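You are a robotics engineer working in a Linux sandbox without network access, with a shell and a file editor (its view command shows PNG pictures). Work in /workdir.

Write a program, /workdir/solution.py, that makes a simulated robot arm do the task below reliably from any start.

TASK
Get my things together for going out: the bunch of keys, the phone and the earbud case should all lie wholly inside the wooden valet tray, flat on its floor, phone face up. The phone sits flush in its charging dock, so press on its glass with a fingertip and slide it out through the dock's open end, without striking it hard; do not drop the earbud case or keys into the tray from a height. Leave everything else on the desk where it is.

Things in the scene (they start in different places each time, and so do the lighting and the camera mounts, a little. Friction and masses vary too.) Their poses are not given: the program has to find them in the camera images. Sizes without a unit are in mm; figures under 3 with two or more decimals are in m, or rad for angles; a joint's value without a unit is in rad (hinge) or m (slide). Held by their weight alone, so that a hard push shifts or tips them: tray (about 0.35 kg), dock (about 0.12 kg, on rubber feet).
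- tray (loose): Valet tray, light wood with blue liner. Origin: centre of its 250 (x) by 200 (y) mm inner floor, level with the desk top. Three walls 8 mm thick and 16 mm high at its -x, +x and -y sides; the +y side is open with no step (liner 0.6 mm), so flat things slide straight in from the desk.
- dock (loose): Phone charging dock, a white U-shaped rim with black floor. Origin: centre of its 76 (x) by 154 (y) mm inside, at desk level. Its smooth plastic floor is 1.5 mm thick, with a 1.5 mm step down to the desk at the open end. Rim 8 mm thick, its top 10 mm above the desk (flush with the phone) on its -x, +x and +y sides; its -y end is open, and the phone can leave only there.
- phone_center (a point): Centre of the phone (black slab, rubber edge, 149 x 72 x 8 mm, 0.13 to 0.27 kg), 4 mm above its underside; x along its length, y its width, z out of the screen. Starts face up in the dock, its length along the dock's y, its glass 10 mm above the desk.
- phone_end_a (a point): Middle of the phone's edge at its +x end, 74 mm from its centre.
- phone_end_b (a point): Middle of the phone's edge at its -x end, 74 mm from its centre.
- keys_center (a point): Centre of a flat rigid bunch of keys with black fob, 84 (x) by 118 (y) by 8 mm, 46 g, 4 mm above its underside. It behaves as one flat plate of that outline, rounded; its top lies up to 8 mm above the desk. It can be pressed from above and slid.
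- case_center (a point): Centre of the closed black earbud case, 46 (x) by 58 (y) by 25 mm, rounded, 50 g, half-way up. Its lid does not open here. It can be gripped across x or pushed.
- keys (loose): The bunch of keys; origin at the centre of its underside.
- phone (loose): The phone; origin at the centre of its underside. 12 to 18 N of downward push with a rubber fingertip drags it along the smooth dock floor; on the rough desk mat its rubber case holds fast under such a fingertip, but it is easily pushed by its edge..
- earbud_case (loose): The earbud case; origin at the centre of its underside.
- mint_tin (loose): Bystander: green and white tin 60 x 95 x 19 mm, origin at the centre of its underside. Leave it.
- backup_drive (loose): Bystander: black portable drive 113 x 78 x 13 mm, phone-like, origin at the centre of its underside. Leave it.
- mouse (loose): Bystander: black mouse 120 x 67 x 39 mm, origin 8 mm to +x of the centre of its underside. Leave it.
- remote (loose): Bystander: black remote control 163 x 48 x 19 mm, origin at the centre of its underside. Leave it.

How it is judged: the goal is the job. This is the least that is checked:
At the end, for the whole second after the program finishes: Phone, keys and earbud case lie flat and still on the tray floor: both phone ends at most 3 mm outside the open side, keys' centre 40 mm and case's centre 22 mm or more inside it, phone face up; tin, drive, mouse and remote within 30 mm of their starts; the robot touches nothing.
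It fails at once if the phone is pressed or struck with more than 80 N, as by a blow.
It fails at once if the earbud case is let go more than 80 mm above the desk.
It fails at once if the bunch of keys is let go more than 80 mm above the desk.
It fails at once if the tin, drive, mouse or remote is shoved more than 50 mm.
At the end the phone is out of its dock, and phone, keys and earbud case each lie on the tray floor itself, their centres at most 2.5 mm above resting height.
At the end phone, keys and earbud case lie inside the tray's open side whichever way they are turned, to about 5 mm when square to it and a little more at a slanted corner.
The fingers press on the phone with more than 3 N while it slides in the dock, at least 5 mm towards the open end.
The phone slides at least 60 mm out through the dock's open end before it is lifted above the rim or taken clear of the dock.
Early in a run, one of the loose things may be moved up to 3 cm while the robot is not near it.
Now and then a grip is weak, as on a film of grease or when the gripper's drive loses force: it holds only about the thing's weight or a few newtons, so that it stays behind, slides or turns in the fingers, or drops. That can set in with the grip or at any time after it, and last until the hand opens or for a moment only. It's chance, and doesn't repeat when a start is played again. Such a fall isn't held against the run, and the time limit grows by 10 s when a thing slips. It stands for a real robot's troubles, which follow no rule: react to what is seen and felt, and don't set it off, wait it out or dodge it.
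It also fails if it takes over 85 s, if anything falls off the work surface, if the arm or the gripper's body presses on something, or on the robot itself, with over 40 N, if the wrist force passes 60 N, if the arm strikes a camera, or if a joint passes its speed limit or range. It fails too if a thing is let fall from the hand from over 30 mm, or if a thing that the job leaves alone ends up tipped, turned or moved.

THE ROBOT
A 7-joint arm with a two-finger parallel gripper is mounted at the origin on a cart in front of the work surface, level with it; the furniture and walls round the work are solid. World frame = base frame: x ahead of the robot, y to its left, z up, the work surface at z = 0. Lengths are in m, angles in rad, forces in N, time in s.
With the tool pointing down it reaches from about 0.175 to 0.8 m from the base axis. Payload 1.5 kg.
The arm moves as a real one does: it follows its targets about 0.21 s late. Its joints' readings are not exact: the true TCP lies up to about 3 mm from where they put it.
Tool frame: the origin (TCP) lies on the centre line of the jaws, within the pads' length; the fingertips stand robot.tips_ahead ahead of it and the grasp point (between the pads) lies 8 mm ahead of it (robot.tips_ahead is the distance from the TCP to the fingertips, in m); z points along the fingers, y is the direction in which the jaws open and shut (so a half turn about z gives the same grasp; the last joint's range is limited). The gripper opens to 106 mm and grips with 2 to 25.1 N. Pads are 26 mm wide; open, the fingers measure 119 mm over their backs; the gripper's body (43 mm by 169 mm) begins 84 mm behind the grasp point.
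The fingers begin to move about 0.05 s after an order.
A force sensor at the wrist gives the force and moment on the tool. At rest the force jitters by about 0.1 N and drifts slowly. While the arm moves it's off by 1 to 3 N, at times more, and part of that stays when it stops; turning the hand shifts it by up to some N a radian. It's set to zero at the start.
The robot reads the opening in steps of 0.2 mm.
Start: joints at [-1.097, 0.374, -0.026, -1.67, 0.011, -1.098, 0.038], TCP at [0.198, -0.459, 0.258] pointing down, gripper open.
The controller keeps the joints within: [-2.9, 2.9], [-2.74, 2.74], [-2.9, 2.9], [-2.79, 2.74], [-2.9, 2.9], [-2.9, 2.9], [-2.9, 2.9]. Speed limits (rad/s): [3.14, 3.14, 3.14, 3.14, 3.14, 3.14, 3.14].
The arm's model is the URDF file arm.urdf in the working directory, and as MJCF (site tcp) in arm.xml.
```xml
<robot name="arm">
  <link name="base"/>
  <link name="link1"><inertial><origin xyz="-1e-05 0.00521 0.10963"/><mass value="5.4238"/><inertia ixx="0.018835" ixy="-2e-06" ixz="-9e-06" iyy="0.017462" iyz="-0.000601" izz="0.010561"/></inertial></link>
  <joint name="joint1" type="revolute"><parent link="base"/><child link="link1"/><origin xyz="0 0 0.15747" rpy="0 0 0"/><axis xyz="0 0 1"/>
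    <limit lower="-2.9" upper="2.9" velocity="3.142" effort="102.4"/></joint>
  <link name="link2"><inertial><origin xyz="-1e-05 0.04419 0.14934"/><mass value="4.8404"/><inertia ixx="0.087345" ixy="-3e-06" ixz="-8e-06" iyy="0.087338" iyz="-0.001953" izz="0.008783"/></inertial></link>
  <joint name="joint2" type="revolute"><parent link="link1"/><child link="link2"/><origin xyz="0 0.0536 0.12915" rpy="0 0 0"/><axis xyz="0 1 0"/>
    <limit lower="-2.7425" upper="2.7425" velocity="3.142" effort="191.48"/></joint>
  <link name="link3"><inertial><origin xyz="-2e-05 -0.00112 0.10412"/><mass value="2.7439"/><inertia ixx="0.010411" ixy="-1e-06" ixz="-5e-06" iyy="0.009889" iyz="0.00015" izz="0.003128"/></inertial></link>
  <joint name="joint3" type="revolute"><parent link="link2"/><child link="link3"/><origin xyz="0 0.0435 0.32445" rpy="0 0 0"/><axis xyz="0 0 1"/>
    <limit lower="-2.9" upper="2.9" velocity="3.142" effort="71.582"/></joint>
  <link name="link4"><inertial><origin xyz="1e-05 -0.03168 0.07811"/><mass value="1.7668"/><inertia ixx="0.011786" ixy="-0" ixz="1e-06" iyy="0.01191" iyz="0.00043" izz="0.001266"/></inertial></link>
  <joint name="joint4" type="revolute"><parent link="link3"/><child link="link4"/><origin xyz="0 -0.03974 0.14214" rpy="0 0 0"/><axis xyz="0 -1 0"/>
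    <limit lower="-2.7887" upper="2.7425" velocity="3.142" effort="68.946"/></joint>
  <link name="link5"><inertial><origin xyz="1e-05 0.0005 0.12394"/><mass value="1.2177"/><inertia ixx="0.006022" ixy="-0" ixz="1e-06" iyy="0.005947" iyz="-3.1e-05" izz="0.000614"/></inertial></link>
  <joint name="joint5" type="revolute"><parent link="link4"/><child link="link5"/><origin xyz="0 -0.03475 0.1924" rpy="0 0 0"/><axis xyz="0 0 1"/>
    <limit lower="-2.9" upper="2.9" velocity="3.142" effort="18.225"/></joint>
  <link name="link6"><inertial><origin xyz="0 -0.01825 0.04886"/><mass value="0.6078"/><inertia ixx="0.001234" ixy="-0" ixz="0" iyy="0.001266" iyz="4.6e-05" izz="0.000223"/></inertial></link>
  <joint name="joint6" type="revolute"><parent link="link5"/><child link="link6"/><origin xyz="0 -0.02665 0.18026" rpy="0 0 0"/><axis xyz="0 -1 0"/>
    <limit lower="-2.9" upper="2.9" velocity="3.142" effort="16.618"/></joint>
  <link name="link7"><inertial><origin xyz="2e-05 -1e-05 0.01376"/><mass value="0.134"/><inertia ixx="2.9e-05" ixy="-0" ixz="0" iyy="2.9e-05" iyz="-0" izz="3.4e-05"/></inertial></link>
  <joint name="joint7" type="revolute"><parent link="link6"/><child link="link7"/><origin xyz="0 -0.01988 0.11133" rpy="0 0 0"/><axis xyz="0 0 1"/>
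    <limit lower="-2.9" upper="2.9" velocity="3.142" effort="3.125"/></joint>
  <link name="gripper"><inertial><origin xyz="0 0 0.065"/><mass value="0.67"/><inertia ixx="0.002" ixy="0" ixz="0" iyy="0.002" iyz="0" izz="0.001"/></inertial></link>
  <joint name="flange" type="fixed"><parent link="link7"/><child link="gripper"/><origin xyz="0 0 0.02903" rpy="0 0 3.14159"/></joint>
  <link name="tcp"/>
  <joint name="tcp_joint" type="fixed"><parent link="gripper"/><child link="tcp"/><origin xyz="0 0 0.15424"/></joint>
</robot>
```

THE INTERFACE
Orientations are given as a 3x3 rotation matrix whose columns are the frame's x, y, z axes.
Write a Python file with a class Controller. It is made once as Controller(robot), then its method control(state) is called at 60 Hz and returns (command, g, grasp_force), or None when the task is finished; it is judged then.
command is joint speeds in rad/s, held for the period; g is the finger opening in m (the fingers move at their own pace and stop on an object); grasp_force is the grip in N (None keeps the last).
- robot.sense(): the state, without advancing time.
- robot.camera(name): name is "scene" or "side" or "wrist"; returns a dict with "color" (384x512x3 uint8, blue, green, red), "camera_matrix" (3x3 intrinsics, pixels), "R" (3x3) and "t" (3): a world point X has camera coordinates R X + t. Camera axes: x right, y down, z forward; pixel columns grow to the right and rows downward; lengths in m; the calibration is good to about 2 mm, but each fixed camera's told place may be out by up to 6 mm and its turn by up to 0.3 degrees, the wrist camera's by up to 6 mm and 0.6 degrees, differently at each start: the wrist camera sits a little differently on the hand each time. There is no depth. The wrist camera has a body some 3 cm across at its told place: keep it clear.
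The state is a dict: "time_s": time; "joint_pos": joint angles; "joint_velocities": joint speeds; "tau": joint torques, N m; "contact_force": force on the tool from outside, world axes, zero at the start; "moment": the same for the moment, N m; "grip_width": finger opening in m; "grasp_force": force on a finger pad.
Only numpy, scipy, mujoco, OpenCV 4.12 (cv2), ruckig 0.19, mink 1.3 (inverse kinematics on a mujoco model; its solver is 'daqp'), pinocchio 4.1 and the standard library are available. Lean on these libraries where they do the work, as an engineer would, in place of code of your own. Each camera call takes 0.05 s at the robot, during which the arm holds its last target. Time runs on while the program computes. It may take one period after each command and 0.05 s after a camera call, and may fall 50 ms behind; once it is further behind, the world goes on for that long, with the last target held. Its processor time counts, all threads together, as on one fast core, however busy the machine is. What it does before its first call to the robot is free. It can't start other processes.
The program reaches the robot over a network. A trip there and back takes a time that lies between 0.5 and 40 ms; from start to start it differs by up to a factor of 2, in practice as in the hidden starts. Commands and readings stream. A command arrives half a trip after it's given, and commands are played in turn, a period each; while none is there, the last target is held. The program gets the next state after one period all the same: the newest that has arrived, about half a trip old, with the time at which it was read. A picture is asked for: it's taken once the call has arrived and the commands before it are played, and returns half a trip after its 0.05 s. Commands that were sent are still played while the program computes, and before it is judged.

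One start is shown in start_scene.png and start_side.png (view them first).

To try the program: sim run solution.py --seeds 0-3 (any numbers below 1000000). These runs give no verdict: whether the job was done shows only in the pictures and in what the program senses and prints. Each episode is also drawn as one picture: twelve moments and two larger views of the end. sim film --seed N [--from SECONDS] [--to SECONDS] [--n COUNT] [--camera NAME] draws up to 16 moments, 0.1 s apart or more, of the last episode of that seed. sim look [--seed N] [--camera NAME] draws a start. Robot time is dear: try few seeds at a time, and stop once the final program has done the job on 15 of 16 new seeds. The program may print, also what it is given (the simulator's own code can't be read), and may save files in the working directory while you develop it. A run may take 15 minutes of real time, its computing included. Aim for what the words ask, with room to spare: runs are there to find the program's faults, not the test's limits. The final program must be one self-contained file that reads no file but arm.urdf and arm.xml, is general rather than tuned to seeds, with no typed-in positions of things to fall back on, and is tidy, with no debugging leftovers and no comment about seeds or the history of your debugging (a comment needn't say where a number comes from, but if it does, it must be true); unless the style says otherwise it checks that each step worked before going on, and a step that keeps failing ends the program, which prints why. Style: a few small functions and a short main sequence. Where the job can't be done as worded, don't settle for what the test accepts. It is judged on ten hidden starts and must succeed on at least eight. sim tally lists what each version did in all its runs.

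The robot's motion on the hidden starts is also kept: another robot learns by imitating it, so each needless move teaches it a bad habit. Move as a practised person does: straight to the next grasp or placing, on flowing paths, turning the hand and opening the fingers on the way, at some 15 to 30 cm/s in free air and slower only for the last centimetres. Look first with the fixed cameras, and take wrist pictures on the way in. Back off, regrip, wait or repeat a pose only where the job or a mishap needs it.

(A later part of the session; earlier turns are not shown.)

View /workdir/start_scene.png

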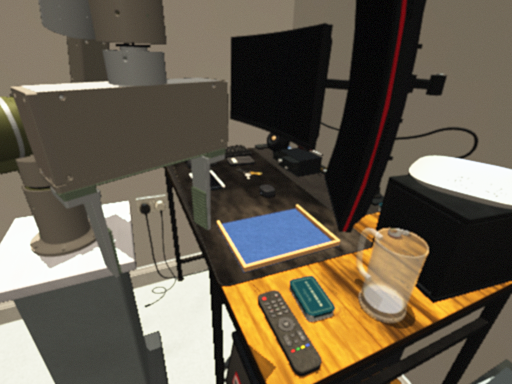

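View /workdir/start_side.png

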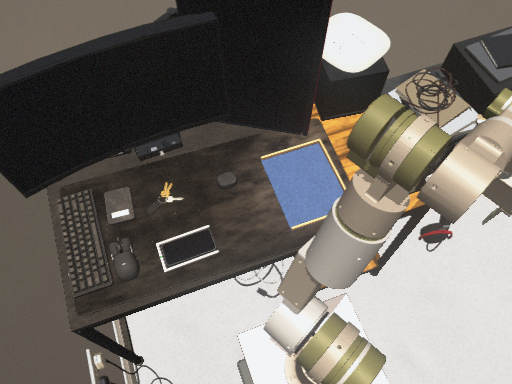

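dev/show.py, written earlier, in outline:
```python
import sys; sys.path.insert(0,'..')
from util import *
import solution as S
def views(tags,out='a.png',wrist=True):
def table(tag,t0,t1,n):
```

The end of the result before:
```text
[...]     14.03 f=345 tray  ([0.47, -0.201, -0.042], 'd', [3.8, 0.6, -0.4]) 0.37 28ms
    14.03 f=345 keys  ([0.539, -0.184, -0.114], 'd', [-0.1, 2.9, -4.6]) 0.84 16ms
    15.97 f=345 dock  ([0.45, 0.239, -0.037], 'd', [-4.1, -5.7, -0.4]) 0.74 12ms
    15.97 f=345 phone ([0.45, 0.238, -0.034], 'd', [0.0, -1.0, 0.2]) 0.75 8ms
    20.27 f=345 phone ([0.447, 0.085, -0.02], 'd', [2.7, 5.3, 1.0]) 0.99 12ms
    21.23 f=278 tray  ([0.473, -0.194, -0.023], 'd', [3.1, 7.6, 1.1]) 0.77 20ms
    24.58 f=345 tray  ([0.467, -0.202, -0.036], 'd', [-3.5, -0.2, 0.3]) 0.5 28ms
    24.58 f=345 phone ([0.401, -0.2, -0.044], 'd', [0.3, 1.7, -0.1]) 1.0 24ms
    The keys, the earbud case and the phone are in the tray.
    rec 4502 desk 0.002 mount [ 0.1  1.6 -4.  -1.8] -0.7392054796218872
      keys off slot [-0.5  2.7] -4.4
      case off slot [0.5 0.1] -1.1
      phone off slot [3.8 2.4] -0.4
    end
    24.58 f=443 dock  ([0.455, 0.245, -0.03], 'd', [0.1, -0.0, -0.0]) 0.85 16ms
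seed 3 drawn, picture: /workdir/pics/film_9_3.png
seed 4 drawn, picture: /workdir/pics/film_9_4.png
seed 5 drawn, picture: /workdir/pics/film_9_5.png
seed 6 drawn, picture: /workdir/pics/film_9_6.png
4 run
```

```bash
cd /workdir; for s in 3 4 6; do sim film --seed $s --from 2.7 --to 4.5 --n 16 --camera scene; done; sim film --seed 5 --from 0.3 --to 3.0 --n 16 --camera side; cd dev; python -c "
from show import *
views([4145,4346,4442,4502]); plot([4145,4346,4442,4502])"
```

```text
picture: /workdir/pics/part_0_3.png
picture: /workdir/pics/part_1_4.png
picture: /workdir/pics/part_2_6.png
picture: /workdir/pics/part_3_5.png
```

View /workdir/pics/part_0_3.png

View /workdir/dev/a.png

View /workdir/dev/b.png

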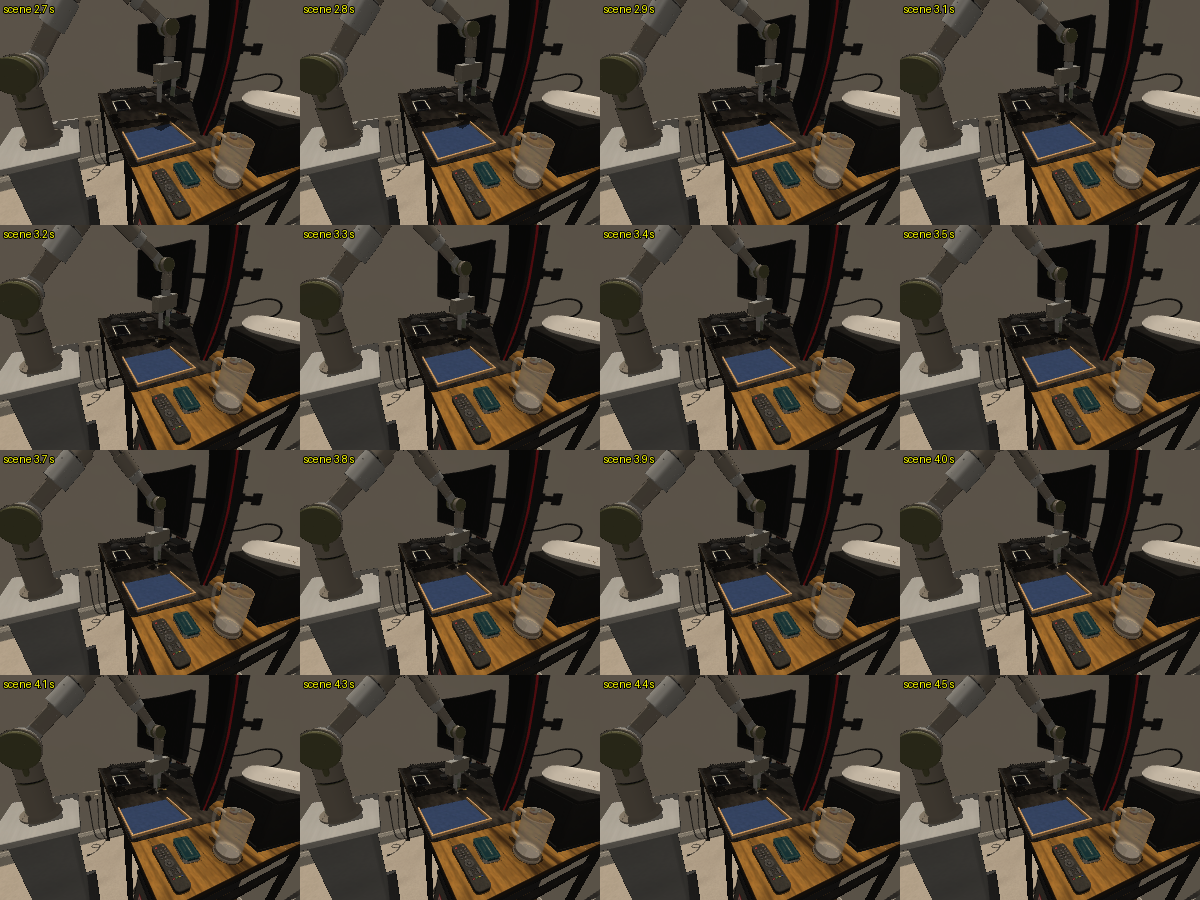

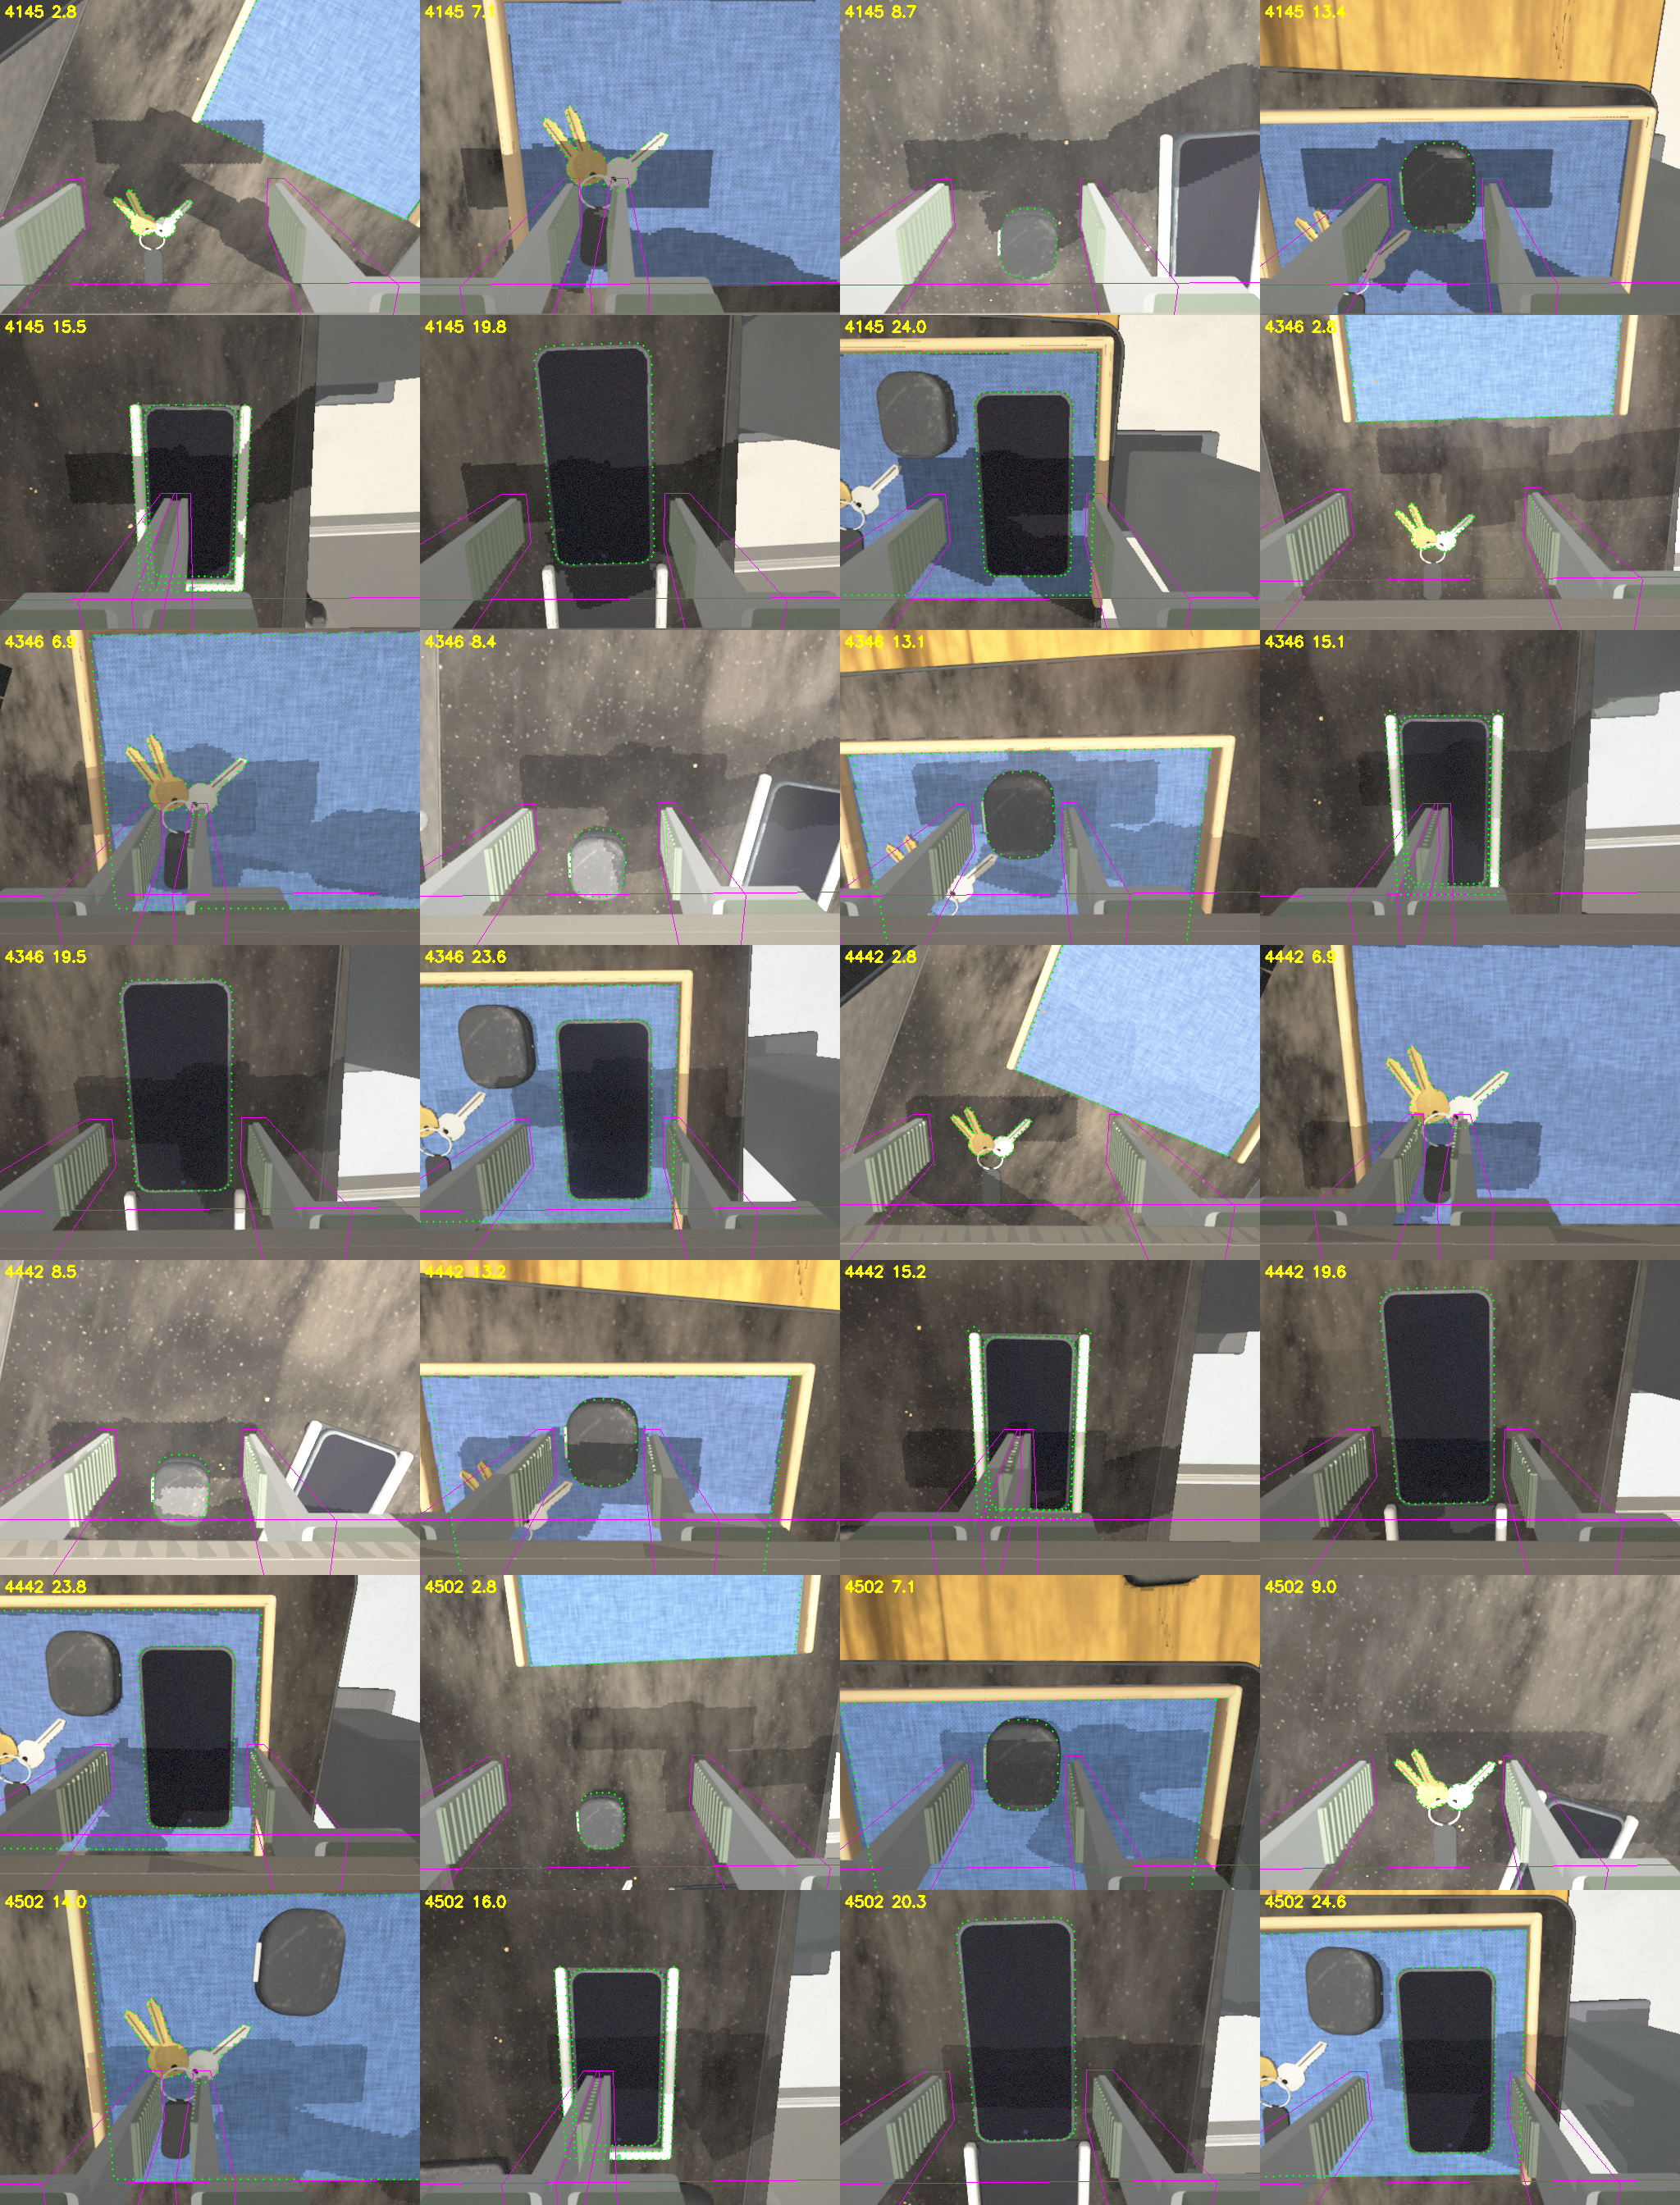

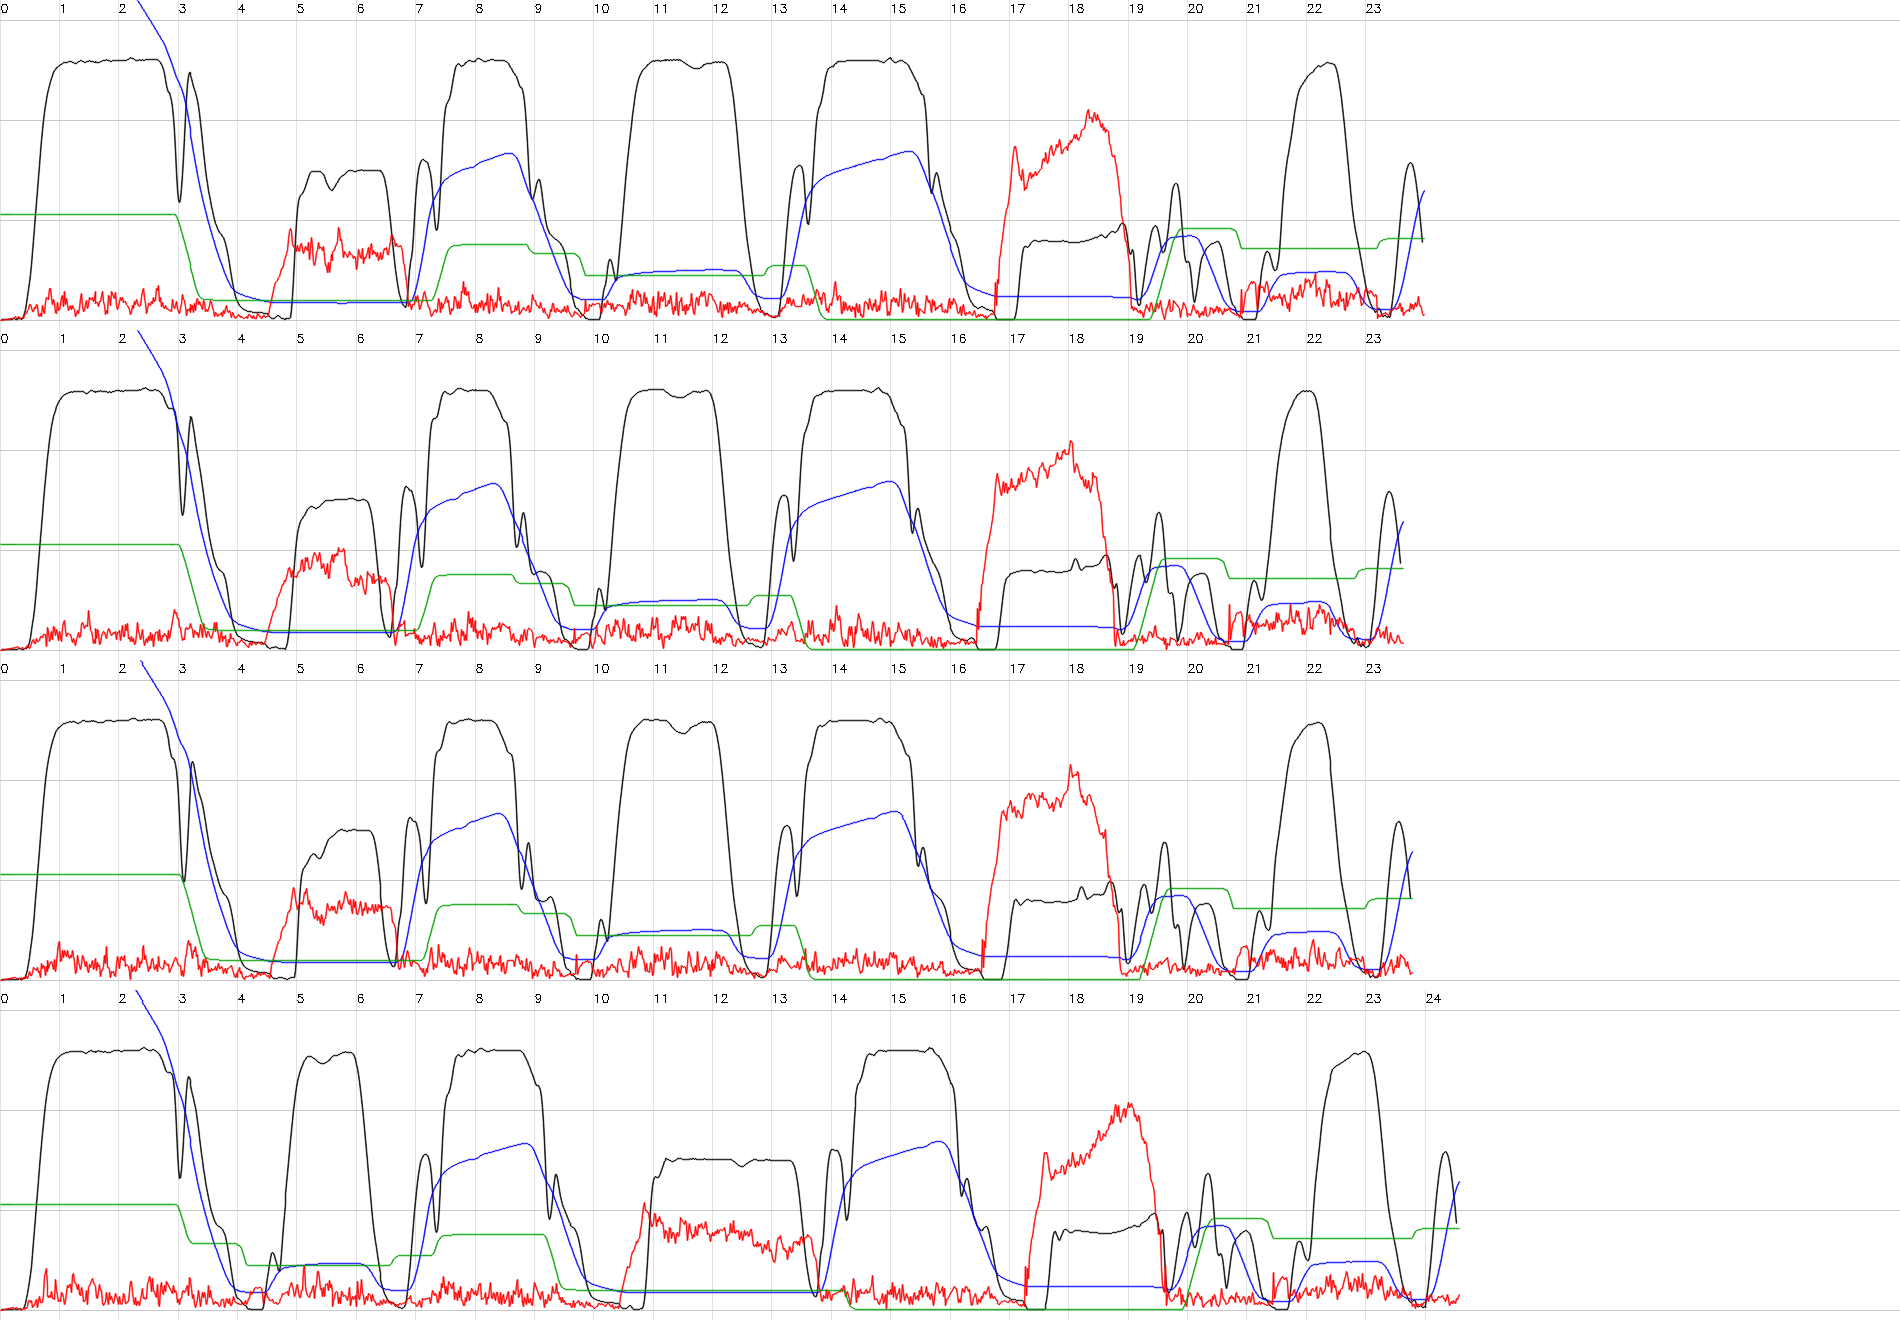

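```bash
cd /workdir; python -c "
import cv2,numpy as np
for f in ('part_0_3','part_1_4','part_2_6'):
    im=cv2.imread(f'pics/{f}.png').astype(int); out=[]
    for i in range(16):
        t=im[i//4*225:(i//4+1)*225,i%4*300:(i%4+1)*300]; m=(t[...,0]>1.5*t[...,2])&(t[...,0]>30); m[:110]=0; y,x=np.nonzero(m); out.append((round(2.7+i*.12,2),round(float(x.mean()),1),round(float(y.mean()),1)))
    print(f,out)
"; cd dev; python -c "
from show import *
for t in (4145,4346,4502): table(t,2.9,4.0,8); print()"
```

```text
part_0_3 [(2.7, 161.2, 146.0), (2.82, 161.2, 146.0), (2.94, 161.2, 146.0), (3.06, 161.2, 146.0), (3.18, 161.2, 146.0), (3.3, 161.2, 146.0), (3.42, 161.2, 146.0), (3.54, 161.2, 146.0), (3.66, 161.2, 146.0), (3.78, 157.5, 146.6), (3.9, 157.5, 146.6), (4.02, 157.5, 146.6), (4.14, 157.5, 146.6), (4.26, 157.5, 146.6), (4.38, 157.5, 146.6), (4.5, 157.5, 146.6)]
part_1_4 [(2.7, 162.7, 139.8), (2.82, 162.7, 139.8), (2.94, 162.6, 139.8), (3.06, 162.6, 139.8), (3.18, 162.6, 139.8), (3.3, 162.6, 139.8), (3.42, 162.6, 139.8), (3.54, 162.6, 139.8), (3.66, 162.6, 139.8), (3.78, 160.1, 139.0), (3.9, 160.1, 139.0), (4.02, 160.1, 139.0), (4.14, 160.1, 139.0), (4.26, 160.1, 139.0), (4.38, 160.1, 139.0), (4.5, 160.1, 139.0)]
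part_2_6 [(2.7, 164.1, 147.8), (2.82, 164.1, 147.8), (2.94, 164.1, 147.8), (3.06, 164.1, 147.8), (3.18, 164.1, 147.8), (3.3, 164.1, 147.8), (3.42, 164.1, 147.8), (3.54, 164.1, 147.8), (3.66, 164.1, 147.8), (3.78, 164.1, 147.8), (3.9, 161.4, 149.3), (4.02, 161.4, 149.3), (4.14, 161.4, 149.3), (4.26, 161.4, 149.3), (4.38, 161.4, 149.3), (4.5, 161.4, 149.3)]
2.90 [603.8 -21.5 109. ] [593.5 -48.7 127.2] [-0.8  0.2 -1.9] w106.0 g20 pf0.0 stow/slide_keys/press/come_down/move/finish
3.03 [595.4   1.8  84.6] [600.6 -32.4 117. ] [-0.2 -1.  -0.4] w92.3 g20 pf0.0 stow/slide_keys/press/come_down/move/finish
3.17 [587.6  22.1  61.2] [600.9 -14.3 101. ] [-0.4  0.7 -0.5] w63.5 g20 pf0.0 stow/slide_keys/press/come_down/move/finish
3.30 [582.8  34.7  45.6] [594.    7.3  78.3] [ 0.6 -0.4 -0.5] w34.0 g20 pf0.0 stow/slide_keys/press/come_down/guarded
3.43 [581.3  38.6  32.7] [587.6  24.9  58.7] [-1.8  0.6  0.4] w21.0 g20 pf0.0 stow/slide_keys/press/come_down/guarded
3.57 [581.3  38.7  21.9] [584.   34.5  43.5] [-1.4  0.8  0.5] w20.1 g20 pf0.0 stow/slide_keys/press/come_down/guarded
3.70 [581.3  38.7  13.2] [582.6  37.2  30.9] [ 0.5  0.2 -0.2] w19.9 g20 pf0.0 stow/slide_keys/press/come_down/guarded
3.83 [581.3  38.7  11.4] [581.8  37.9  20.2] [ 0.4  0.6 -0.5] w19.9 g20 pf0.0 stow/slide_keys/press/touch
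3.97 [581.3  38.7  10.6] [581.5  38.2  14.3] [-0.1 -0.   0.1] w19.9 g20 pf0.0 stow/slide_keys/press/touch

2.94 [567.1   0.8  94.8] [555.7 -29.2 118.8] [0.7 3.9 1. ] w106.0 g20 pf0.0 stow/slide_keys/press/come_down/move/finish
3.08 [572.9  22.4  70.2] [561.9 -10.3 104.4] [-0.5  0.8 -0.3] w97.0 g20 pf0.0 stow/slide_keys/press/come_down/move/finish
3.21 [577.3  38.8  51.4] [568.6   6.6  87.5] [2.  1.6 1. ] w69.1 g20 pf0.0 stow/slide_keys/press/come_down/guarded
3.34 [578.3  46.9  37.4] [573.5  25.4  66. ] [1.2 0.1 0.1] w39.5 g20 pf0.0 stow/slide_keys/press/come_down/guarded
3.48 [578.5  47.9  25.9] [576.8  39.7  49.3] [ 0.6  0.9 -0.7] w21.5 g20 pf0.0 stow/slide_keys/press/come_down/guarded
3.61 [578.5  47.9  15.7] [578.3  45.6  35.9] [0.2 2.7 0.1] w20.1 g20 pf0.0 stow/slide_keys/press/come_down/guarded
3.74 [578.5  47.9  11.7] [580.1  47.   25.1] [0.5 0.7 0.2] w19.9 g20 pf0.0 stow/slide_keys/press/touch
3.88 [578.5  47.9  10.9] [579.   47.2  16.4] [-0.5  1.3 -0.9] w19.9 g20 pf0.0 stow/slide_keys/press/touch

2.90 [558.5  13.5  97.8] [547.6 -16.5 120.9] [-0.  -0.8 -1.4] w106.0 g66 pf0.0 stow/carry/come_down/move/finish
3.03 [559.8  36.2  73.1] [553.6   2.2 107.2] [-1.  -0.5 -0.2] w97.0 g66 pf0.0 stow/carry/come_down/move/finish
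3.17 [559.8  53.5  53.3] [558.7  19.7  90.5] [0.6 1.1 0.7] w71.1 g66 pf0.0 stow/carry/come_down/guarded
3.30 [560.5  62.6  39.1] [560.4  39.8  69.2] [ 0.2 -0.2 -0.1] w66.2 g66 pf0.0 stow/carry/come_down/guarded
3.43 [560.6  64.1  27.2] [560.5  54.6  51.6] [0.1 0.6 1.1] w66.1 g66 pf0.0 stow/carry/come_down/guarded
3.57 [560.6  64.1  16.6] [560.9  61.4  37.5] [ 0.1 -1.1 -0.6] w66.1 g66 pf0.0 stow/carry/come_down/guarded
3.70 [560.6  64.1   8.7] [561.1  63.   25.8] [-0.2 -0.3 -0.1] w66.1 g66 pf0.0 stow/carry/come_down/guarded
3.83 [560.6  64.1   8. ] [560.8  63.3  15.5] [ 0.1 -0.8 -0.4] w66.1 g66 pf0.0 stow/carry/arrive/wait_for
3.97 [560.6  64.1   8. ] [560.7  63.6  10.4] [ 0.6  0.3 -0.2] w66.1 g0 pf0.0 stow/carry/wait_for
```

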